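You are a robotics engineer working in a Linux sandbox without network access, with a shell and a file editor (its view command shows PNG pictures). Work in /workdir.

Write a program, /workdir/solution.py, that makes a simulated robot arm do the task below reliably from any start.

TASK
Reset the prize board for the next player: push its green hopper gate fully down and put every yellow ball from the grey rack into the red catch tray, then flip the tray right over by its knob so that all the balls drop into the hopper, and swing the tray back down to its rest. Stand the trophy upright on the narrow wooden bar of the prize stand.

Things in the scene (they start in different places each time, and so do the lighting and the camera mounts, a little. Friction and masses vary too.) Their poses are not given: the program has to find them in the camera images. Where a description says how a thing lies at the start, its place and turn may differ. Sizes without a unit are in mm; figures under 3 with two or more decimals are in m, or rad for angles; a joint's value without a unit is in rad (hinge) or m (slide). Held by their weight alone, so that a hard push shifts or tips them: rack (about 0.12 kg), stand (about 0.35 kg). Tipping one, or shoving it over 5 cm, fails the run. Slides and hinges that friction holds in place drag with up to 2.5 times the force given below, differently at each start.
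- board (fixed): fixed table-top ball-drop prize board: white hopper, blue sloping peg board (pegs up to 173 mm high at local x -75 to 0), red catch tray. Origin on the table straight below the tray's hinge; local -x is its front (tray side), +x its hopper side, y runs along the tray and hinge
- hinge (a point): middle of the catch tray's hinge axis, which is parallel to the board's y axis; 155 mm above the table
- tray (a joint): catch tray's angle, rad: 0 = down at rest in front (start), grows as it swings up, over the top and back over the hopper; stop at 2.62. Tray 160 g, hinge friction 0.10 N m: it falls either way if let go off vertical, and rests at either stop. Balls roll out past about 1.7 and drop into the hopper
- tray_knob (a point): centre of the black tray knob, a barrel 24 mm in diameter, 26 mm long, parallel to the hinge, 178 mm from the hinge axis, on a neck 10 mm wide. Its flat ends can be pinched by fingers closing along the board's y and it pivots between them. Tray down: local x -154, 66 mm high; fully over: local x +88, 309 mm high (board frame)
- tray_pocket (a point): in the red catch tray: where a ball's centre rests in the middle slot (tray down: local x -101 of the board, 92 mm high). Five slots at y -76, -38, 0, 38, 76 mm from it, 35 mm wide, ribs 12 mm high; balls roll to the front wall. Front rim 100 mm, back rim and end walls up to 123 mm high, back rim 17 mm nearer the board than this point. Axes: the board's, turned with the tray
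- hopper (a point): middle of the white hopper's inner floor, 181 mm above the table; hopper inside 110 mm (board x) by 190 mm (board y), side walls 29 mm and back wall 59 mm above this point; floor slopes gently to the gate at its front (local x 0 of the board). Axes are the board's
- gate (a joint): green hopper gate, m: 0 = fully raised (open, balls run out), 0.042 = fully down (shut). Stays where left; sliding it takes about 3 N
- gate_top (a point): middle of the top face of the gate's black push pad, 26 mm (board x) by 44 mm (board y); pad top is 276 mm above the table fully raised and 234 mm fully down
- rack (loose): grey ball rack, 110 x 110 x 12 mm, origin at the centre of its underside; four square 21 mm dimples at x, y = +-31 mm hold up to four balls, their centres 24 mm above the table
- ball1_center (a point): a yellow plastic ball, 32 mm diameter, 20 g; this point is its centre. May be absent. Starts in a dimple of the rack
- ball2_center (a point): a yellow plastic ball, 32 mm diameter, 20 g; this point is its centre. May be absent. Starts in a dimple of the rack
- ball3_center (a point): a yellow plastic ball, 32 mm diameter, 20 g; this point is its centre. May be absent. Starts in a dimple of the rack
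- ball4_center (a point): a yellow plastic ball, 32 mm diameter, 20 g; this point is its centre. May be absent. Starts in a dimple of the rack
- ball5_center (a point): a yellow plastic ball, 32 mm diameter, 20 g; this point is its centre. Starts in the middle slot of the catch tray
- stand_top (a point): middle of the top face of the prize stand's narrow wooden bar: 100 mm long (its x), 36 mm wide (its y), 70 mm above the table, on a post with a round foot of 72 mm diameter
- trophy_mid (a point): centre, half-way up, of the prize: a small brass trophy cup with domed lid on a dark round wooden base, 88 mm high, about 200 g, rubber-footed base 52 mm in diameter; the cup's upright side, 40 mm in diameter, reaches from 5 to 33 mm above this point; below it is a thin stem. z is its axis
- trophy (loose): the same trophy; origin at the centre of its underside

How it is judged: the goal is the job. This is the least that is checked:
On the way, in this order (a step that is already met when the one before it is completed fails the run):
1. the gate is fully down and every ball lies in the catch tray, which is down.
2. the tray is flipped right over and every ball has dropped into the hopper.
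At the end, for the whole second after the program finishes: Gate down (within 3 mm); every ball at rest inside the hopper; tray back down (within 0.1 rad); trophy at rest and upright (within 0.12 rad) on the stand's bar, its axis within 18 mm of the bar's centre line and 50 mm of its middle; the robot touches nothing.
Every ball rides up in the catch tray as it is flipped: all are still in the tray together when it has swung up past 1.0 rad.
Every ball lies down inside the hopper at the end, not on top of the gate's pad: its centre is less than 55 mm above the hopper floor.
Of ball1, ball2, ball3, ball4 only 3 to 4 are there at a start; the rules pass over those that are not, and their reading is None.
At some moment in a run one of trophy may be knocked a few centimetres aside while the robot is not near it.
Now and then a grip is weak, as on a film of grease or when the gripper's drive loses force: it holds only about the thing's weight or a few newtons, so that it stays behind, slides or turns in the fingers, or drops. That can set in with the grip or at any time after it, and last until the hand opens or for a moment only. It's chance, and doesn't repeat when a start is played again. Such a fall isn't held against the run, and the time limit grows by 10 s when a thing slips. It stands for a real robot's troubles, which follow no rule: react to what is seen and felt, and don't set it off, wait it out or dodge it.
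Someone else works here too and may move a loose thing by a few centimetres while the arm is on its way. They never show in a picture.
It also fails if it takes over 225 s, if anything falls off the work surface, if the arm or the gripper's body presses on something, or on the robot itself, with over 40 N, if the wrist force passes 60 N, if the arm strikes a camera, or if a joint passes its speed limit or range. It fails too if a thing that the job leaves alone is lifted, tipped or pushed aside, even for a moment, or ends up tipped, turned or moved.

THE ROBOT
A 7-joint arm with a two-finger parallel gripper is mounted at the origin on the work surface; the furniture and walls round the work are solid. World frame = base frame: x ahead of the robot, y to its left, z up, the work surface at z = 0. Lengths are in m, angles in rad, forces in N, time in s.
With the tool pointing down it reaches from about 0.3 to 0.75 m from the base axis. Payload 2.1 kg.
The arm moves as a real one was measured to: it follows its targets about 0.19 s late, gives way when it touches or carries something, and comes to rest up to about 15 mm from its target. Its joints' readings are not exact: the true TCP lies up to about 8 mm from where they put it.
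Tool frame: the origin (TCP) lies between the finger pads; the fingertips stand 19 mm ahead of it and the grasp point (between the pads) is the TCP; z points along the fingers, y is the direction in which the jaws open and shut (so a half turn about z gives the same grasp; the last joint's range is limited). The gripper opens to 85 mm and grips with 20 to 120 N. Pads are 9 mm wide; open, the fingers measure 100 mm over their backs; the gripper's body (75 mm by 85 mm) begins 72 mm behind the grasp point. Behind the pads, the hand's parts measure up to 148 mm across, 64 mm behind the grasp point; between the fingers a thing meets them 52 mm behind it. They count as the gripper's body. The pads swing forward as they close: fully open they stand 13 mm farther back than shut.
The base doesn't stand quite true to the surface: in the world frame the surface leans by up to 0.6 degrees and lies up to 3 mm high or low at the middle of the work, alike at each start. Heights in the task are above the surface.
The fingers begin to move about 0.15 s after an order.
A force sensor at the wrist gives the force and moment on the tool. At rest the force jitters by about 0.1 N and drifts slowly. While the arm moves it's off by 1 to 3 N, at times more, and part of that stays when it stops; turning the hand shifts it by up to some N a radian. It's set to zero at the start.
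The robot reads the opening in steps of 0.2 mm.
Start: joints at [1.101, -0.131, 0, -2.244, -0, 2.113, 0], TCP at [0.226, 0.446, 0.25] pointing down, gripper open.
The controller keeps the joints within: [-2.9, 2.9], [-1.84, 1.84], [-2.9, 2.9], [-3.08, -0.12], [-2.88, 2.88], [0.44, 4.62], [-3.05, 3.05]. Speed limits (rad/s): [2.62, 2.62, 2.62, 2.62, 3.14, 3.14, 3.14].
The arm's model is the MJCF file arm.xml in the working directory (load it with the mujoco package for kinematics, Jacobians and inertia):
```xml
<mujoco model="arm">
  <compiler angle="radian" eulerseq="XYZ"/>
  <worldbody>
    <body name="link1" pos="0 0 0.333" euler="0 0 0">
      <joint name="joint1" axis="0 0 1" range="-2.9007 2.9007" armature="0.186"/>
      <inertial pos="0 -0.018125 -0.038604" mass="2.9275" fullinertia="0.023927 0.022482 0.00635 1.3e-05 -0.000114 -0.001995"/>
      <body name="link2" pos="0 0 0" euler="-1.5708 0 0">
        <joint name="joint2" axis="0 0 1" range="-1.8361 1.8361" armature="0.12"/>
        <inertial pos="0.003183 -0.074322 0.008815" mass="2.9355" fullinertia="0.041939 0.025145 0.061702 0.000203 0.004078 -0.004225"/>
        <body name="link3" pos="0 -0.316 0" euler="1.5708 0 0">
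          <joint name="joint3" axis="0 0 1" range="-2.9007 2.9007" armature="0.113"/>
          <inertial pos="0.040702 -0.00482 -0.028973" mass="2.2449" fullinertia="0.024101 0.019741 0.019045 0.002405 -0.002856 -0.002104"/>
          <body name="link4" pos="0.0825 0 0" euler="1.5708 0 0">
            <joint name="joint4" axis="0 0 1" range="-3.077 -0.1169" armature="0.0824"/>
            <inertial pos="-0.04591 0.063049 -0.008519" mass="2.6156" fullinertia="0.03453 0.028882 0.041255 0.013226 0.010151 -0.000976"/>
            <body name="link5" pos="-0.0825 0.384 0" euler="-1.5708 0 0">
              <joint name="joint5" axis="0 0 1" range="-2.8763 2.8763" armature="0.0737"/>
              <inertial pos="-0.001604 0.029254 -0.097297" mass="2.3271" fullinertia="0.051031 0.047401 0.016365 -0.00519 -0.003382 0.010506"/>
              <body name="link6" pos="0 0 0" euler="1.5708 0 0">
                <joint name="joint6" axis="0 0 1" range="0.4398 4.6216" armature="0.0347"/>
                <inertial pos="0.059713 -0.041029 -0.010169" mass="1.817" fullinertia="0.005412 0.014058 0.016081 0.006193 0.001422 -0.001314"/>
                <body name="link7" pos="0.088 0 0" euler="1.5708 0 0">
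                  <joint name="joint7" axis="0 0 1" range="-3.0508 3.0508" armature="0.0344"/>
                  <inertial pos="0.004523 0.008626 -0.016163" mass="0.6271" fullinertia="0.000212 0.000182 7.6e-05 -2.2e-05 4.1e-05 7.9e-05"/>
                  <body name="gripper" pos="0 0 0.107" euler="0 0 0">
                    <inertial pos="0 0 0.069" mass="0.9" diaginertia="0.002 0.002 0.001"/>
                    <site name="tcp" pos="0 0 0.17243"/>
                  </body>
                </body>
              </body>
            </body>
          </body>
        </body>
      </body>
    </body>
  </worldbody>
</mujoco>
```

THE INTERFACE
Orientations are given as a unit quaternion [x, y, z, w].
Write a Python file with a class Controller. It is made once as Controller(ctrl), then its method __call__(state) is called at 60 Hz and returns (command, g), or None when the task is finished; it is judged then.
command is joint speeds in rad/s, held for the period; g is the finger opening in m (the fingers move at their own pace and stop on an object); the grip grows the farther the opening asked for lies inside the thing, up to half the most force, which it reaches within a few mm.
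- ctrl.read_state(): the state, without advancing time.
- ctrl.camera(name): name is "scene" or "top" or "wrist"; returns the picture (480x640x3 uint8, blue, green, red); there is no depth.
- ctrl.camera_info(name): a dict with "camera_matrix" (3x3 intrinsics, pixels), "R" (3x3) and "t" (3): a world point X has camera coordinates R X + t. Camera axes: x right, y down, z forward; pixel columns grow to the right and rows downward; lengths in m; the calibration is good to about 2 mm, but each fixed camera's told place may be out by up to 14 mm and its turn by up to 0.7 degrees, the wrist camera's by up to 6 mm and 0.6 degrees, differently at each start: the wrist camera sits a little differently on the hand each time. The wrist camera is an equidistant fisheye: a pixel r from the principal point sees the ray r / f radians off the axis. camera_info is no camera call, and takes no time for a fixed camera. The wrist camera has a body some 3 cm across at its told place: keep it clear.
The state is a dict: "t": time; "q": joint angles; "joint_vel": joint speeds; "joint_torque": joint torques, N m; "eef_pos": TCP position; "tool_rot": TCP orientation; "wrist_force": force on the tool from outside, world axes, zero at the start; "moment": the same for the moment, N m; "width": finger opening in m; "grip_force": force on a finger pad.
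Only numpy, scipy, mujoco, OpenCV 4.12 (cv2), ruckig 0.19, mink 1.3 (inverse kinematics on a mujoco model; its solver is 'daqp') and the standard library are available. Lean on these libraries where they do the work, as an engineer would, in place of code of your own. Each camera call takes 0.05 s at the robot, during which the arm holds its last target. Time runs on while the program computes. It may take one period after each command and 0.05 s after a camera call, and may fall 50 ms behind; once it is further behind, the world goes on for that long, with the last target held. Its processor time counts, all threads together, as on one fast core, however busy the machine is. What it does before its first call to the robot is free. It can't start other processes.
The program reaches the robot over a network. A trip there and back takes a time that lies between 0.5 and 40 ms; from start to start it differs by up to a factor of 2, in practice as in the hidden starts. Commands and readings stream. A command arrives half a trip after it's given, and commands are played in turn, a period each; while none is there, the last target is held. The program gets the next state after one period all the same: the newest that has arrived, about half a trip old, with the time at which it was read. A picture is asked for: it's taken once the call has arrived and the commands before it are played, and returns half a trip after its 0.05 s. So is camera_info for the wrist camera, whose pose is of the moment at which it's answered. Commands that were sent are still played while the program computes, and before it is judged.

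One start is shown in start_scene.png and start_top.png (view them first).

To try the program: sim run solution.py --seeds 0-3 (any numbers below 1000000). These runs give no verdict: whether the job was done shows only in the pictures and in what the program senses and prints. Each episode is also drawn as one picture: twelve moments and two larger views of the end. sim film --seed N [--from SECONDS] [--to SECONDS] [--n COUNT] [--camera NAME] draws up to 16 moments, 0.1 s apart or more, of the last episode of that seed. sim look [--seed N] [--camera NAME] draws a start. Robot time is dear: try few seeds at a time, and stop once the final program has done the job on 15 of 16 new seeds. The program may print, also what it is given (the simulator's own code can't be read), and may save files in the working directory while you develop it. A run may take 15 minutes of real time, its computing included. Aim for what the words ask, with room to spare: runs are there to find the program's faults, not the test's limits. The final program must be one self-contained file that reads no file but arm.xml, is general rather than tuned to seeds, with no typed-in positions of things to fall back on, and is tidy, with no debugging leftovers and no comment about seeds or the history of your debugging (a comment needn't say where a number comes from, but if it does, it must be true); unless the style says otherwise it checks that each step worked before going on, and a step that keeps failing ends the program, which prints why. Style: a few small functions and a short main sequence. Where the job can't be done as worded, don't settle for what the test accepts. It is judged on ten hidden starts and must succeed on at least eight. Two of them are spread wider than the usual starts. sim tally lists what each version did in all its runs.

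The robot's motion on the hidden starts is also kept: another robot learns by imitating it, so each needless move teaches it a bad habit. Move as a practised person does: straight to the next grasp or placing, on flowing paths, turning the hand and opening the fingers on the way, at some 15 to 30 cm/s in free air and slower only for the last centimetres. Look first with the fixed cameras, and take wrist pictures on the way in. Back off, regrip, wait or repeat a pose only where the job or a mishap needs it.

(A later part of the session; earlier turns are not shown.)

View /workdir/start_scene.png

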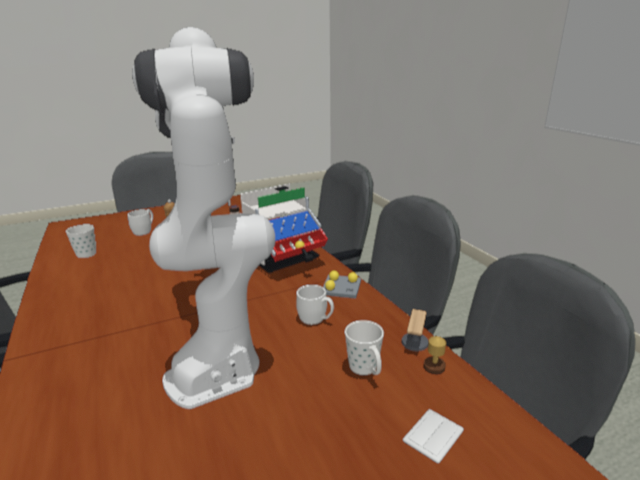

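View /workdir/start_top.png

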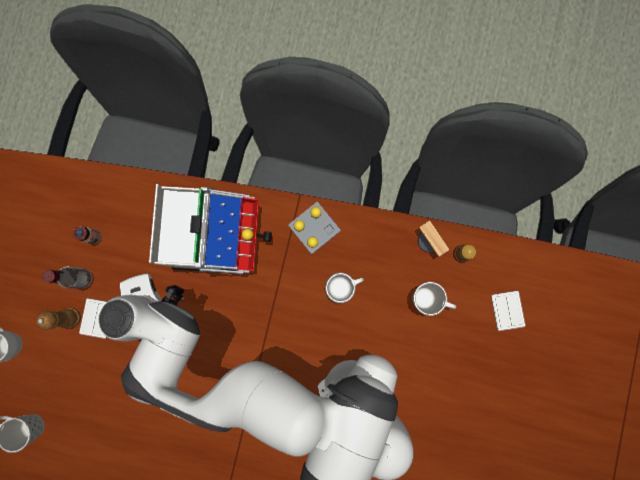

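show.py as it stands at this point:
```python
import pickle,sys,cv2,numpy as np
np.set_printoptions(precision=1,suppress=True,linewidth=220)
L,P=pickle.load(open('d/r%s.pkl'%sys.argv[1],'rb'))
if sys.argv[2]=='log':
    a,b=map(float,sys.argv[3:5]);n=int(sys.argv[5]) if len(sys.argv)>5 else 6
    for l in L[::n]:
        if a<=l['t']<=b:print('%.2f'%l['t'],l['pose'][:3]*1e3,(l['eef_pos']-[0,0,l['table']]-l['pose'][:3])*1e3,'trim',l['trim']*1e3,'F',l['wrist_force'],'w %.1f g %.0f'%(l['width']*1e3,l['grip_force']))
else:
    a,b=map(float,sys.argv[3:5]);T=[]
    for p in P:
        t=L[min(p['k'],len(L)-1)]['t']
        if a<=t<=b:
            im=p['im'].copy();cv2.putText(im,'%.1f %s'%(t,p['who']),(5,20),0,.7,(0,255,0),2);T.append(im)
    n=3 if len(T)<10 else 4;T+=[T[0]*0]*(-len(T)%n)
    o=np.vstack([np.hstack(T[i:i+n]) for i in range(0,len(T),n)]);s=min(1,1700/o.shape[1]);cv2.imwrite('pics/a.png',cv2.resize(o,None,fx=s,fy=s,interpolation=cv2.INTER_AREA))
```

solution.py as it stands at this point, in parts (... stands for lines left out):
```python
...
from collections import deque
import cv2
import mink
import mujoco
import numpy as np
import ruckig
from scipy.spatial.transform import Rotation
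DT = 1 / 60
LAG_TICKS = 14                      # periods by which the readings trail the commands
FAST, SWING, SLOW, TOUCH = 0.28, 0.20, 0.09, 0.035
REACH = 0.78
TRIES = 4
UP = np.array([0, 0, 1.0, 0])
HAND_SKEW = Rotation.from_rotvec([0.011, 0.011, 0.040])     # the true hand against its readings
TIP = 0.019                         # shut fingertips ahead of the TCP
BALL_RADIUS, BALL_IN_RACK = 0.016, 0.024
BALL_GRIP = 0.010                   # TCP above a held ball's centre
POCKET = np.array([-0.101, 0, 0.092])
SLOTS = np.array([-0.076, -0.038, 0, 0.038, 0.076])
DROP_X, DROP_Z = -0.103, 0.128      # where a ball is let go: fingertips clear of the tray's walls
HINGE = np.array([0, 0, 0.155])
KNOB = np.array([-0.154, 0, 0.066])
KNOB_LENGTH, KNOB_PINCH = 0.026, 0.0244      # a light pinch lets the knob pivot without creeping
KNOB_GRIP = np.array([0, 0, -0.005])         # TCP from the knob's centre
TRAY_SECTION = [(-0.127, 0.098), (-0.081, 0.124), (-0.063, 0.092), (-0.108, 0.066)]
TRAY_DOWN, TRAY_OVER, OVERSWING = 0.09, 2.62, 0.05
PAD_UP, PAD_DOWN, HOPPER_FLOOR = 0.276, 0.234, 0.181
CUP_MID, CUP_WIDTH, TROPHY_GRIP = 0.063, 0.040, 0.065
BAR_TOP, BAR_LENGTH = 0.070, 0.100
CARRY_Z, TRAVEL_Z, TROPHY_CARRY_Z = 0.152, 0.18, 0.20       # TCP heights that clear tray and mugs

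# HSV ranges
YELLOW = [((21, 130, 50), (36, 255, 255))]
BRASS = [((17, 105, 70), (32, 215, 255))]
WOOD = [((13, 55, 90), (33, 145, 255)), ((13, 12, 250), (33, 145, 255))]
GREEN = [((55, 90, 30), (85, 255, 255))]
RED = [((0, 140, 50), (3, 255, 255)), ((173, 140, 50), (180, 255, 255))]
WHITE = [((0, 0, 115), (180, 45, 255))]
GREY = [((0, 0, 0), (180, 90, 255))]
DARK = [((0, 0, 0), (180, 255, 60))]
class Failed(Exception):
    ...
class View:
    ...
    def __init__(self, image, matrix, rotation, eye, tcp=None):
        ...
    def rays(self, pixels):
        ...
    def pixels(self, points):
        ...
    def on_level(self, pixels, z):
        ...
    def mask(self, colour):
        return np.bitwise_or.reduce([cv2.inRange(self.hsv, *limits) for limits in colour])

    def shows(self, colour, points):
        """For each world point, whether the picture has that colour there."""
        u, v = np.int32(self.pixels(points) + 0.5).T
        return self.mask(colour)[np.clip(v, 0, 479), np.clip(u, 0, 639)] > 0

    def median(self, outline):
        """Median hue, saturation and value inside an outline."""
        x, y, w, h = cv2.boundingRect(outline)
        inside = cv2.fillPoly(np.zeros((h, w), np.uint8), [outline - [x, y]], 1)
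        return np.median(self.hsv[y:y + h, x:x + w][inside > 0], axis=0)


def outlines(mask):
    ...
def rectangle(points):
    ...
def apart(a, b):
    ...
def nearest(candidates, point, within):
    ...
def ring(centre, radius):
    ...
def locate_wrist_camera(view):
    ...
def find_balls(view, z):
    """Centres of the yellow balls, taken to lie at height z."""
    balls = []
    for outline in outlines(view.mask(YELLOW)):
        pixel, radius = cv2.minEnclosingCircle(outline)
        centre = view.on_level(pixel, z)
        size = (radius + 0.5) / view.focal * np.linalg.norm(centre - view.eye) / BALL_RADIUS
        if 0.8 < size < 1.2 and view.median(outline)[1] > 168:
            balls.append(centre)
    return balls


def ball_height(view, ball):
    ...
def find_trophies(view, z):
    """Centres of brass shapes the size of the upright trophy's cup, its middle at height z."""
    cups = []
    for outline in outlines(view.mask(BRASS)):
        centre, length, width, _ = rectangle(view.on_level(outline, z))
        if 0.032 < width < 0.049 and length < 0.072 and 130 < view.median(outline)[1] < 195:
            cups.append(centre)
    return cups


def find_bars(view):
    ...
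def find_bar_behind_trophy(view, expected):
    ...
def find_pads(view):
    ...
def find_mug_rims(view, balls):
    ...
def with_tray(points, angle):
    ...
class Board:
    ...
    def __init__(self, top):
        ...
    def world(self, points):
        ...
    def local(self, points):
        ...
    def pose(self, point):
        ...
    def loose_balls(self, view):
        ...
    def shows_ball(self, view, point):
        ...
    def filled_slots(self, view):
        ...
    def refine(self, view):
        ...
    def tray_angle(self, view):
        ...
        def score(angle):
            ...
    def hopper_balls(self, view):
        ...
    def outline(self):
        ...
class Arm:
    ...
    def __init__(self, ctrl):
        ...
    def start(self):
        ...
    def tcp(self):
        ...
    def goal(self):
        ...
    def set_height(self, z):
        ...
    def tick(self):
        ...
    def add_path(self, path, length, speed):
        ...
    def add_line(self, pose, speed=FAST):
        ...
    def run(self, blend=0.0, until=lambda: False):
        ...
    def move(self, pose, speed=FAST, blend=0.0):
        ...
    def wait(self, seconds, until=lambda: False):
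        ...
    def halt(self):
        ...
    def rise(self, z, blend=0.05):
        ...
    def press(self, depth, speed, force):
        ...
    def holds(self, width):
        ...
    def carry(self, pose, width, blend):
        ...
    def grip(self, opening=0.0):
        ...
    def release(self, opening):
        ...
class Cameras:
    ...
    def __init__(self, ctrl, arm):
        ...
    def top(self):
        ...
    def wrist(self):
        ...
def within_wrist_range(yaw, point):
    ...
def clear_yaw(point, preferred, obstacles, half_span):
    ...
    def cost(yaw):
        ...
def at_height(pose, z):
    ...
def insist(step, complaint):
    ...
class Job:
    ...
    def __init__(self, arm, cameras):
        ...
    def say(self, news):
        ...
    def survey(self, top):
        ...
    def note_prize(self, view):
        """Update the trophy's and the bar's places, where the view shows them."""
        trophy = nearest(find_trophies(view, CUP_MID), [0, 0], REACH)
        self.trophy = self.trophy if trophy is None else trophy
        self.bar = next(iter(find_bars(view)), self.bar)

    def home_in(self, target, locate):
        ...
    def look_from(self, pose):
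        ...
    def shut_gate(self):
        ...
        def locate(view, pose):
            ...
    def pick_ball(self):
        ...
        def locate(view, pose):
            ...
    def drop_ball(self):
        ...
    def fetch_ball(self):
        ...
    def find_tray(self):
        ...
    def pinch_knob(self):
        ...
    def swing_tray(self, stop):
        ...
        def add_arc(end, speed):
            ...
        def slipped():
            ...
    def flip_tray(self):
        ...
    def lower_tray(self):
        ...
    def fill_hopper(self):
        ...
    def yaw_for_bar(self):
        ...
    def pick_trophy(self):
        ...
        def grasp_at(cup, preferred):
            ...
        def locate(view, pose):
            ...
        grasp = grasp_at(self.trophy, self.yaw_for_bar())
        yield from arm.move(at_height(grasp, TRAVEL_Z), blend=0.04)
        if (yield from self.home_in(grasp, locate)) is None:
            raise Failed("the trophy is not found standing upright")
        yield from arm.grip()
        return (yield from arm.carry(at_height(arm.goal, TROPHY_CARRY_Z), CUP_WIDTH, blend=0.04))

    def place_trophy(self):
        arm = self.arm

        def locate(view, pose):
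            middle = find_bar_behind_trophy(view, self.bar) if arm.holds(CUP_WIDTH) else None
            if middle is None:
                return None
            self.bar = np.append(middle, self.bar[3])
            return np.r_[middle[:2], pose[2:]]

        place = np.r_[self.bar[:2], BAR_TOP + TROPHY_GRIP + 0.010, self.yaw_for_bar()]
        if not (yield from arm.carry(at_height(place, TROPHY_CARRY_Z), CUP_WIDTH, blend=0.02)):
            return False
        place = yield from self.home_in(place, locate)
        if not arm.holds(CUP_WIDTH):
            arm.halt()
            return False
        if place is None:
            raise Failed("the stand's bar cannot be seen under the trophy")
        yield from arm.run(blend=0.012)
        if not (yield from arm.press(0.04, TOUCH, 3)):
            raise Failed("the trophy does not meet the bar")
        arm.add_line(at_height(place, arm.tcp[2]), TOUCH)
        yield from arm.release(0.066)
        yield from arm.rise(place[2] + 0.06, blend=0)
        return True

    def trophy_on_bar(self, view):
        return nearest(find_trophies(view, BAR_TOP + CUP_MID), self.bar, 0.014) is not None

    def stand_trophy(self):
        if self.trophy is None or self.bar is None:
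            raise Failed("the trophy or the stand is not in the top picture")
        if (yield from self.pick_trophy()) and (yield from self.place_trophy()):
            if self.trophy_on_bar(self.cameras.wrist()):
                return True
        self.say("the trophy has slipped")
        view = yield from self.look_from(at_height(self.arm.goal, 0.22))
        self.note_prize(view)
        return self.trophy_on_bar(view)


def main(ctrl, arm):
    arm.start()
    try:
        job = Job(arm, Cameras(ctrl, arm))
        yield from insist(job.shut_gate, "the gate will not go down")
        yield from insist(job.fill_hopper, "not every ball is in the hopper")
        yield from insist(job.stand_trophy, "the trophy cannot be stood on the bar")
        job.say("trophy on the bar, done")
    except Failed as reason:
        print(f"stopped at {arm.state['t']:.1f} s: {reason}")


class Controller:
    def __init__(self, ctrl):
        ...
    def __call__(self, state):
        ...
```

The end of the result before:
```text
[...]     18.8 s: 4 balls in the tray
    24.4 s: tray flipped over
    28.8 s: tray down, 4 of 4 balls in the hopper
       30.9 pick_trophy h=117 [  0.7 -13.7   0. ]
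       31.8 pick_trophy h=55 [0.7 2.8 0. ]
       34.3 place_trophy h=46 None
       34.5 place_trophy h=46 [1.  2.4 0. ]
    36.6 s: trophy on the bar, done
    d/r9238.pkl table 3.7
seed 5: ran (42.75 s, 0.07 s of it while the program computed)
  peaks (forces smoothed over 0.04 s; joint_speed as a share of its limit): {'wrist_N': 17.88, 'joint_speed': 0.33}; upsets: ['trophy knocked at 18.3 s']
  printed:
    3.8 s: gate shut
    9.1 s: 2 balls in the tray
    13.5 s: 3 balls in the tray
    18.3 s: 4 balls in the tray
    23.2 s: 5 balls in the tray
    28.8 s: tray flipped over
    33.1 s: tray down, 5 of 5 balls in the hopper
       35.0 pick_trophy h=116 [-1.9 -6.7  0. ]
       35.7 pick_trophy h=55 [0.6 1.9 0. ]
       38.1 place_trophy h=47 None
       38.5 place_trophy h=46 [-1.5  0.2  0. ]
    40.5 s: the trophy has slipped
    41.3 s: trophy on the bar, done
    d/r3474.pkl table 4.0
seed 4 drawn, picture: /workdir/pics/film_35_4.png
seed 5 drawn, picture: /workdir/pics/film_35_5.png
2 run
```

```bash
cd /workdir; python show.py 3474 pics 34 45; python - <<'E'
from solution import *
import pickle
L,P=pickle.load(open('d/r3474.pkl','rb'))
for p in P[-2:]:
    v=View(p['im'],*p['a']);print(v.tcp,[(rectangle(v.on_level(o,.133)),v.median(o)) for o in outlines(v.mask(BRASS))])
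E
```

View /workdir/pics/a.png

```text
[ 0.40836557 -0.18379716  0.18948795] [((array([ 0.38627631, -0.20580894,  0.133     ]), 0.014519160270690917, 0.0036744401454925535, np.float64(2.0378323904485707)), array([ 19., 119., 222.])), ((array([ 0.40918878, -0.18033841,  0.133     ]), 0.06056131362915039, 0.054790966033935545, np.float64(2.0914567368939703)), array([ 21., 177., 213.]))]
[ 0.40147102 -0.18058267  0.21646281] [((array([ 0.37929901, -0.20267914,  0.133     ]), 0.010017792701721191, 0.00829875373840332, np.float64(0.5172908788193644)), array([ 20., 116., 235.])), ((array([ 0.40955502, -0.17773453,  0.133     ]), 0.06083253860473633, 0.0488325309753418, np.float64(0.3091929359791723)), array([ 21., 175., 215.]))]
```

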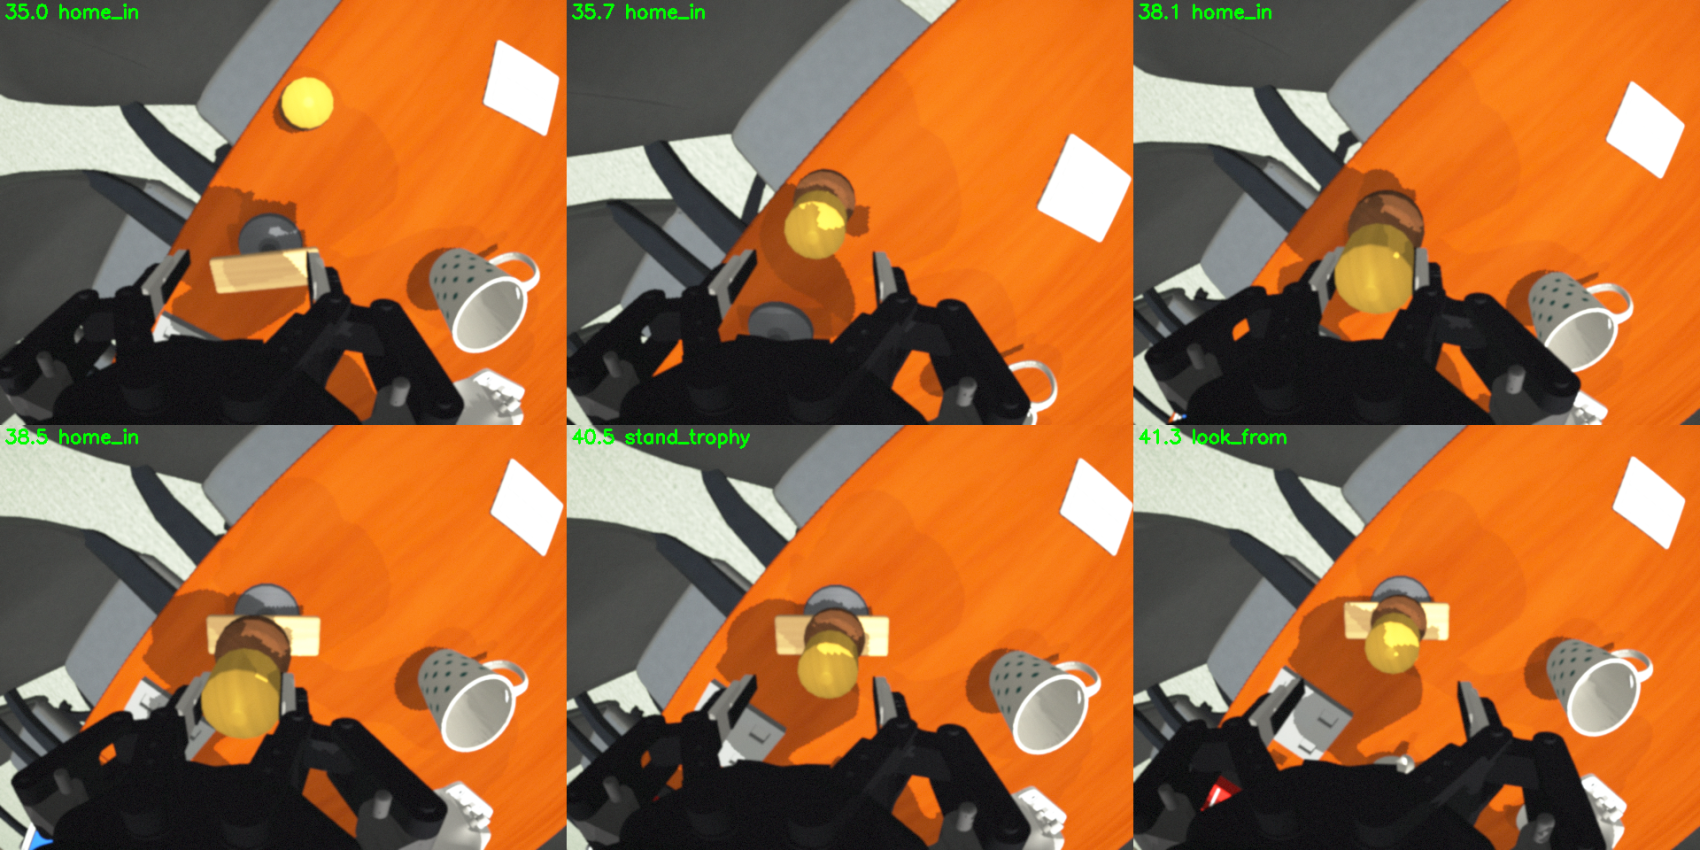

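```bash
cd /workdir; python - <<'E'
from solution import *
import pickle,glob
A={True:[],False:[]};T={True:[],False:[]}
for f in glob.glob('d/r*.pkl'):
    L,P=pickle.load(open(f,'rb'))
    for p in P[1:]:
        v=View(p['im'],*p['a'][:3],p['a'][3] if len(p['a'])>3 and p['a'][3] is not False else None)
        for o in outlines(v.mask(YELLOW)):
            px,r=cv2.minEnclosingCircle(o);X=v.on_level(px,.024);m=v.median(o);size=(r+.5)/v.focal*np.linalg.norm(X-v.eye)/.016
            if len(o)>25 and X[1]>-.09 and X[1]<.2 and .8<size<1.2:A[v.fisheye].append([*m,size])
            elif X[1]<-.13:T[v.fisheye].append([*m,size])
np.set_printoptions(precision=2,suppress=True)
for k in A:
    print(k,len(A[k]),np.percentile(A[k],[0,2,50,100],axis=0).T,len(T[k]),np.percentile(T[k],[0,50,100],axis=0).T if T[k] else '',sep='\n')
E
```

```text
True
332
[[ 23.    24.    28.    30.  ]
 [191.   208.   255.   255.  ]
 [ 89.   172.1  252.25 255.  ]
 [  0.91   0.97   1.01   1.19]]
34
[[ 21.    21.    28.  ]
 [150.   174.   184.  ]
 [126.   178.   255.  ]
 [  0.17   1.26   3.18]]
False
42
[[ 23.    23.    25.    26.5 ]
 [181.   181.82 186.   196.  ]
 [204.   205.64 222.   233.5 ]
 [  0.95   0.96   1.     1.03]]
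6
[[ 21.    22.    22.  ]
 [150.5  155.   156.  ]
 [228.   232.   244.  ]
 [  0.64   0.73   0.81]]
```

```bash
cd /workdir; python - <<'E'
s=open('solution.py').read()
def rep(a,b):
    global s
    assert s.count(a)==1,a
    s=s.replace(a,b)
rep('BRASS = [((17, 105, 70), (32, 215, 255))]','BRASS = [((17, 130, 70), (32, 215, 255))]')
rep('view.median(outline)[1] > 168','view.saturation(outline) > (187 if view.fisheye else 170)')
rep(' and 130 < view.median(outline)[1] < 195','')
rep('''    def median(self, outline):
        """Median hue, saturation and value inside an outline."""''','''    def saturation(self, outline):
        """Median saturation inside an outline."""''')
rep('np.median(self.hsv[y:y + h, x:x + w][inside > 0], axis=0)','np.median(self.hsv[y:y + h, x:x + w, 1][inside > 0])')
rep('''        trophy = nearest(find_trophies(view, CUP_MID), [0, 0], REACH)
''','''        cups = [cup for cup in find_trophies(view, CUP_MID) if apart(cup, self.board.origin) > 0.2]
        trophy = nearest(cups, [0, 0], REACH)
''')
open('solution.py','w').write(s)
E
python - <<'E'
from solution import *
import pickle,glob
for f in ('6055','9082','3436','9238','3474'):
    L,P=pickle.load(open('d/r%s.pkl'%f,'rb'));o=[]
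    for p in P[1:2]+P[-7:]:
        v=View(p['im'],*p['a'][:3],p['a'][3] if len(p['a'])>3 and p['a'][3] is not False else None)
        o.append([np.round(c[:2]*1e3).tolist() for c in find_trophies(v,.133 if p['who'] in('stand_trophy','look_from','place_trophy') else .063)])
    print(f,o)
for f in glob.glob('d/g*'):
    d=pickle.load(open(f,'rb'));i=d['top_i'];v=View(d['top'],i['camera_matrix'],i['R'],-i['R'].T@i['t']);print([np.round(rectangle(v.on_level(o,.063))[1:3],3).tolist() for o in outlines(v.mask(BRASS)) if o[0,0]>362],len(find_trophies(v,.063)),end='; ')
E
cat > fault.py <<'E'
_D=Controller
class Controller(_D):
    def __call__(self,state):
        r=_D.__call__(self,state)
        if r is None:return r
        if not hasattr(self,'todo'):self.todo=list(FAULTS);self.until=-1;self.prev=state['eef_pos']
        z=state['eef_pos'][2];w=state['width'];v=state['eef_pos']-self.prev;self.prev=state['eef_pos'];g=self.arm.opening
        if self.todo and state['t']>self.until+2 and state['grip_force']>15 and eval(self.todo[0]):
            print('   FAULT %.1f'%state['t'],self.todo.pop(0));self.until=state['t']+.3;self.w=w+.012
        return (r[0],self.w) if state['t']<self.until else r
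E
(cat solution.py tail.py fault.py; echo "FAULTS=['g==0 and .02<w<.033 and z<.05','g==0 and .02<w<.033 and z>.11','g==KNOB_PINCH and z>.17','g==KNOB_PINCH and z>.32 and v[1]<0','g==0 and w>.034 and z>.066']") > f1.py;  sim run f1.py --seeds 6
```

```text
6055 [[[347.0, -288.0]], [], [], [[354.0, -291.0]], [[352.0, -297.0]], [[346.0, -293.0]], [], []]
9082 [[[282.0, -338.0]], [], [], [[281.0, -345.0]], [[295.0, -359.0]], [[292.0, -355.0]], [], []]
3436 [[[456.0, -96.0]], [], [[437.0, -65.0]], [[400.0, -71.0]], [[396.0, -70.0]], [], [], [[309.0, -335.0]]]
9238 [[[336.0, -358.0]], [], [[336.0, -358.0]], [[337.0, -371.0]], [[338.0, -369.0]], [], [], [[397.0, -209.0]]]
3474 [[[349.0, -302.0]], [[426.0, -323.0]], [[424.0, -330.0]], [[424.0, -328.0]], [], [], [[400.0, -180.0]], [[400.0, -181.0]]]
[[0.043, 0.039]] 1; [[0.042, 0.036]] 1; [[0.04, 0.034]] 1; [[0.038, 0.037]] 1; [[0.04, 0.038]] 1; [[0.043, 0.041]] 1; [[0.037, 0.037]] 1; [[0.04, 0.037]] 1; [[0.041, 0.037]] 1; [[0.041, 0.034]] 1; [[0.04, 0.037]] 1; [[0.041, 0.038]] 1; seed 6: ran (20.71 s)
  peaks (forces smoothed over 0.04 s; joint_speed as a share of its limit): {'wrist_N': 34.08, 'joint_speed': 0.4}; upsets: ['trophy knocked at 6.9 s']
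  printed:
       1.4 shut_gate h=72 [ 7.2  7.1 -0. ]
    3.5 s: gate shut
       FAULT 6.8 g==0 and .02<w<.033 and z<.05
    7.0 s: the ball stayed behind
       FAULT 10.2 g==0 and .02<w<.033 and z>.11
    16.7 s: the ball stayed behind
    19.4 s: the ball stayed behind
    stopped at 19.4 s: a ball cannot be brought into the tray
    d/r508.pkl table 3.4
seed 6 drawn, picture: /workdir/pics/film_36_6.png
1 run
```

```bash
cd /workdir; python show.py 508 pics 9 45; python show.py 508 log 9.9 11.5 8;python show.py 508 log 15.5 19.5 8
```

View /workdir/pics/a.png

```text
10.03 [460.3 140.8 129.1] [  8.5   2.1 -65.8] trim [2.1 1.6 0. ] F [-0.5 -0.3 -1.6] w 27.9 g 59
10.16 [458.1 151.7 147.5] [ 12.8  -8.  -50.1] trim [0.6 1.  0. ] F [0.8 0.1 0.6] w 27.9 g 59
10.29 [453.  177.5 152. ] [ 16.4 -31.1 -21.9] trim [0.4 0.8 0. ] F [ 0.2 -1.5  1.2] w 27.9 g 59
10.43 [446.5 210.2 152. ] [ 17.  -49.4  -3.7] trim [0.3 0.5 0. ] F [-1.  -1.4  0.5] w 36.4 g 0
10.56 [441.4 236.1 151.5] [ 12.4 -46.2   0.7] trim [0.2 0.3 0. ] F [-0.  -0.3  0.6] w 39.9 g 0
10.69 [439.2 247.  145. ] [  3.5 -25.    6.8] trim [0.1 0.2 0. ] F [-1.  -0.5 -0.4] w 36.4 g 0
10.82 [439.  247.9 138.5] [-3.7 -5.6 10.1] trim [0.1 0.2 0. ] F [-1.1  1.1 -0. ] w 16.5 g 0
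10.96 [439.  247.9 138. ] [-6.8 -1.3  4.1] trim [2.  0.2 0.3] F [-1.2  0.4  0.4] w 0.2 g 0
11.09 [439.  247.9 138. ] [-6.2 -2.6 -0.6] trim [4.2 0.8 0.4] F [-1.   0.3  0. ] w 0.0 g 0
11.22 [439.  247.9 138. ] [-3.6 -2.5 -1.3] trim [5.8 1.8 0.8] F [-0.6  0.   0.1] w 0.0 g 0
11.36 [439.  247.9 138. ] [-1.  -1.3 -0.4] trim [6.5 2.4 1.1] F [-0.7  0.1  0. ] w 6.0 g 0
11.49 [439.  247.9 138. ] [ 0.8 -0.3  0.3] trim [6.5 2.6 1.1] F [-0.5  0.1  0.7] w 25.9 g 0
15.62 [471.  215.4  37.6] [ 2.  -2.4 20.5] trim [6.7 4.2 0.5] F [-0.2  0.3  1.7] w 51.9 g 0
15.76 [471.  215.4  28.9] [ 2.5 -2.1 28.9] trim [6.3 4.9 0.5] F [-5.1 -3.6 15.4] w 51.9 g 1
15.89 [471.  215.4  28. ] [ 2.6 -2.  29.7] trim [ 5.5  5.6 -2.2] F [-6.4 -3.9 19.5] w 51.9 g 1
16.02 [471.  215.4  28. ] [ 2.6 -2.  29.6] trim [ 5.1  5.9 -6.5] F [-7.3 -4.8 23.4] w 52.1 g 1
16.16 [471.  215.4  28. ] [ 3.3 -1.6 30. ] trim [ 5.1  5.9 -6.5] F [-11.8  -8.9  34.2] w 48.6 g 4
16.29 [471.  215.4  28. ] [ 5.6 -1.7 32.9] trim [ 5.1  5.9 -6.5] F [ -1.  -11.3  22.7] w 28.7 g 5
16.43 [471.  215.4  28. ] [14.3 -2.1 34.2] trim [ 5.1  5.9 -6.5] F [ 3.4 -6.3 20.7] w 8.7 g 2
16.56 [471.  215.4  28. ] [19.  -2.  34.1] trim [ 5.1  5.9 -6.5] F [-3.4 -8.  26.1] w 0.0 g 4
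16.69 [471.  215.4  28.1] [19.  -2.  33.9] trim [  2.7   6.2 -10.8] F [-2.1 -8.  26. ] w -0.0 g 3
16.82 [471.  215.4  34. ] [19.  -2.  27.9] trim [ -3.6   6.9 -12. ] F [ 1.3 -8.  26.2] w 1.3 g 4
16.96 [471.  215.4  54.7] [22.4 -1.8  7.7] trim [-10.8   7.5 -12. ] F [ 2.5 -8.1 21.5] w 20.9 g 3
17.09 [471.  215.4  86.1] [ 20.1  -1.8 -24.7] trim [-12.    8.1 -12. ] F [ 5.7 -5.6  7.9] w 40.9 g 3
17.23 [471.  215.4 114.9] [ 12.3  -1.7 -54.5] trim [-12.    8.7 -12. ] F [ 9.7 -8.8 -8.3] w 51.9 g 6
17.41 [470.4 216.1 132.7] [ 12.2  -8.6 -56.7] trim [-12.   10.4 -12. ] F [  9.4 -10.1  -8. ] w 51.9 g 7
17.54 [470.4 216.2 131. ] [ 12.  -13.2 -37.1] trim [-12.  12. -12.] F [  9.8 -14.3  -6. ] w 51.9 g 7
17.68 [470.4 216.2 110. ] [ 12.  -15.   -2.1] trim [-12.   12.   -7.5] F [  5.5 -14.3  -2.4] w 51.9 g 7
17.81 [470.4 216.2  87.3] [ 11.7 -15.3  21.7] trim [-12.   12.   -7.5] F [  9.6 -12.4   0.7] w 51.9 g 6
17.94 [470.4 216.2  71.8] [  9.8 -14.2  26.8] trim [-12.   12.   -7.5] F [  7.9 -10.3   0.1] w 51.9 g 5
18.07 [470.4 216.2  59.6] [  5.1 -10.1  20. ] trim [-12.   12.   -7.5] F [ 3.4 -3.7  1.4] w 51.9 g 1
18.26 [470.8 215.9  47.9] [-3.2 -0.9 10.2] trim [-11.6  12.   -7.5] F [ -2.4 -21.   26.5] w 52.1 g 11
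18.39 [470.8 215.9  36.1] [-3.3 -1.5 22.2] trim [-10.6  12.   -7.5] F [-0.3 -8.  13.9] w 52.1 g 4
18.52 [470.8 215.9  28.5] [-3.2 -1.5 29.5] trim [-9.6 12.  -7.5] F [-3.  -8.7 22.5] w 52.1 g 4
18.66 [470.8 215.9  28. ] [-3.2 -1.4 30. ] trim [ -8.5  12.  -11.2] F [-4.5 -9.6 25.6] w 52.1 g 3
18.79 [470.8 215.9  28. ] [-3.2 -1.4 29.9] trim [ -8.1  12.  -12. ] F [ -5.6 -10.   28.3] w 52.1 g 3
18.93 [470.8 215.9  28. ] [-1.5 -1.4 30.8] trim [ -8.1  12.  -12. ] F [  1.2 -11.4  27.7] w 46.4 g 11
19.06 [470.8 215.9  28. ] [ 8.5 -2.  33.7] trim [ -8.1  12.  -12. ] F [ 4.8 -7.5 26. ] w 26.2 g 6
19.19 [470.8 215.9  28. ] [16.5 -2.6 34.3] trim [ -8.1  12.  -12. ] F [ 4.4 -9.1 24.2] w 6.2 g 3
19.32 [470.8 215.9  28. ] [19.1 -2.6 34.1] trim [ -8.1  12.  -12. ] F [  1.3 -10.3  27.7] w -0.0 g 3
```

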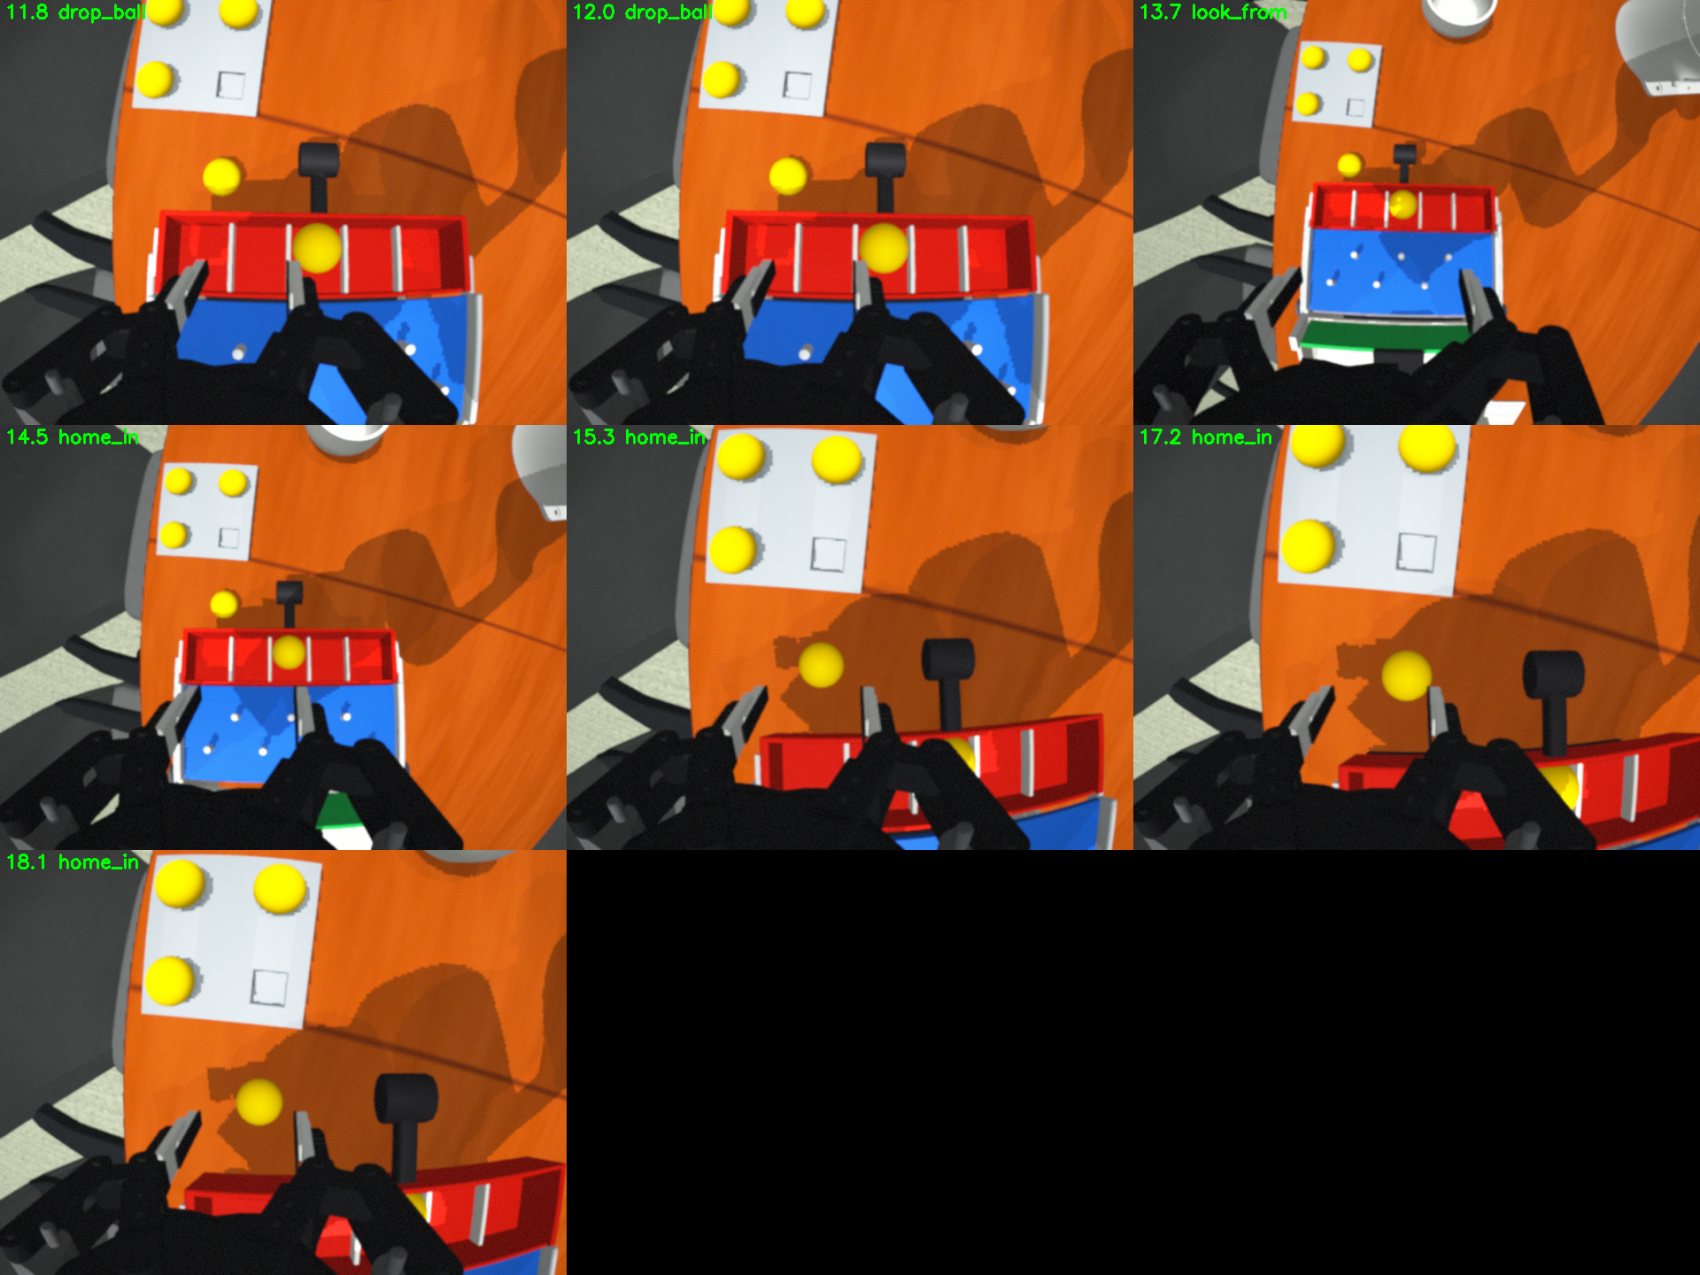

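```bash
cd /workdir; cat solution.py tail.py > dev.py; sim run dev.py --seeds 12-19 | grep -v "balls in the tray\|drawn"
```

```text
seed 12: ran (38.63 s, 0.1 s of it while the program computed)
  peaks (forces smoothed over 0.04 s; joint_speed as a share of its limit): {'wrist_N': 16.03, 'joint_speed': 0.32}; upsets: ['trophy knocked at 9.0 s']
  printed:
       1.5 shut_gate h=71 [ 3.1 -9.8 -0. ]
    3.6 s: gate shut
    25.9 s: tray flipped over
    30.2 s: tray down, 4 of 4 balls in the hopper
       31.6 pick_trophy h=111 [ 1.4 -7.1  0. ]
       32.4 pick_trophy h=60 [0.2 1.5 0. ]
       34.8 place_trophy h=48 [-1.5 -3.3  0. ]
       35.1 place_trophy h=45 [-0.7 -2.3  0. ]
    37.2 s: trophy on the bar, done
    d/r2848.pkl table 3.8
seed 13: ran (42.92 s, 0.08 s of it while the program computed)
  peaks (forces smoothed over 0.04 s; joint_speed as a share of its limit): {'wrist_N': 16.46, 'joint_speed': 0.31}; upsets: ['trophy was moved 32 mm at 35.2 s']
  printed:
       1.6 shut_gate h=71 [-8.3 -9.1 -0. ]
    3.7 s: gate shut
    29.4 s: tray flipped over
    33.8 s: tray down, 5 of 5 balls in the hopper
       35.8 pick_trophy h=113 [-16.9 -34.6   0. ]
       36.7 pick_trophy h=58 [0.9 1.1 0. ]
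       39.1 place_trophy h=51 None
       39.5 place_trophy h=47 [-3.8 -4.7  0. ]
    41.5 s: trophy on the bar, done
    d/r471.pkl table 3.8
seed 14: ran (44.34 s, 0.09 s of it while the program computed)
  peaks (forces smoothed over 0.04 s; joint_speed as a share of its limit): {'wrist_N': 16.47, 'joint_speed': 0.38}; upsets: ['trophy knocked at 17.3 s']
  printed:
       1.7 shut_gate h=71 [  9.6 -13.7  -0. ]
    3.8 s: gate shut
    31.0 s: tray flipped over
    35.4 s: tray down, 5 of 5 balls in the hopper
       37.4 pick_trophy h=116 [-5.6 -1.2  0. ]
       38.1 pick_trophy h=59 [1.5 1.3 0. ]
       40.6 place_trophy h=46 None
       40.9 place_trophy h=45 [-6.3 -3.7  0. ]
    42.9 s: trophy on the bar, done
    d/r5012.pkl table 4.0
seed 15: ran (43.79 s, 0.11 s of it while the program computed)
  peaks (forces smoothed over 0.04 s; joint_speed as a share of its limit): {'wrist_N': 16.89, 'joint_speed': 0.38}; upsets: ['trophy knocked at 25.3 s']
  printed:
       1.6 shut_gate h=71 [  6.9 -10.1  -0. ]
    3.7 s: gate shut
    31.3 s: tray flipped over
    35.6 s: tray down, 5 of 5 balls in the hopper
       37.0 pick_trophy h=111 [-6.9 -9.2  0. ]
       37.8 pick_trophy h=58 [0.  6.9 0. ]
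       40.0 place_trophy h=49 [-1.4 -1.3  0. ]
       40.4 place_trophy h=44 [ 0.4 -0.7  0. ]
    42.3 s: trophy on the bar, done
    d/r4411.pkl table 3.7
seed 16: ran (40.47 s, 0.12 s of it while the program computed)
  peaks (forces smoothed over 0.04 s; joint_speed as a share of its limit): {'wrist_N': 15.86, 'joint_speed': 0.37}; upsets: ['trophy was moved 20 mm at 11.7 s']
  printed:
       1.5 shut_gate h=71 [ 8.7 11.6 -0. ]
    3.6 s: gate shut
    27.2 s: tray flipped over
    31.6 s: tray down, 4 of 4 balls in the hopper
       33.5 pick_trophy h=116 [-5.1 -4.9  0. ]
       34.3 pick_trophy h=59 [2.3 3.2 0. ]
       36.7 place_trophy h=53 [-2.  -1.7  0. ]
       37.0 place_trophy h=46 [ 0.2 -1.2  0. ]
    39.0 s: trophy on the bar, done
    d/r2986.pkl table 3.6
seed 17: ran (43.82 s, 0.07 s of it while the program computed)
  peaks (forces smoothed over 0.04 s; joint_speed as a share of its limit): {'wrist_N': 16.62, 'joint_speed': 0.33}; upsets: ['trophy knocked at 18.4 s']
  printed:
       1.7 shut_gate h=71 [ 17.1 -10.2  -0. ]
    3.9 s: gate shut
    30.9 s: tray flipped over
    35.2 s: tray down, 5 of 5 balls in the hopper
       36.8 pick_trophy h=111 [-1.5 -7.1  0. ]
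       37.6 pick_trophy h=59 [1.4 4.2 0. ]
       40.0 place_trophy h=52 [-3.3 -8.2  0. ]
       40.5 place_trophy h=44 [-0.1 -2.   0. ]
    42.4 s: trophy on the bar, done
    d/r2566.pkl table 4.1
seed 18: ran (42.01 s, 0.06 s of it while the program computed)
  peaks (forces smoothed over 0.04 s; joint_speed as a share of its limit): {'wrist_N': 16.45, 'joint_speed': 0.29}; upsets: ['trophy knocked at 17.9 s']
  printed:
       1.6 shut_gate h=71 [  1.5 -10.6  -0. ]
    3.8 s: gate shut
    32.9 s: tray flipped over
    37.2 s: tray down, 5 of 5 balls in the hopper
       39.5 pick_trophy h=117 None
       40.3 pick_trophy h=56 None
    stopped at 40.6 s: the trophy is not found standing upright
    d/r6099.pkl table 3.9
seed 19: ran (46.55 s, 0.08 s of it while the program computed)
  peaks (forces smoothed over 0.04 s; joint_speed as a share of its limit): {'wrist_N': 15.76, 'joint_speed': 0.44}; upsets: ['trophy knocked at 7.0 s']
  printed:
       1.5 shut_gate h=71 [  4.1 -15.6  -0. ]
    3.7 s: gate shut
    33.2 s: tray flipped over
    37.6 s: tray down, 5 of 5 balls in the hopper
       39.6 pick_trophy h=115 [-7.8 -9.7  0. ]
       40.4 pick_trophy h=59 [2.3 6.1 0. ]
       42.8 place_trophy h=54 [-2.  -5.9  0. ]
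       43.2 place_trophy h=45 [1.4 1.1 0. ]
    45.1 s: trophy on the bar, done
    d/r5925.pkl table 3.8
8 run
```

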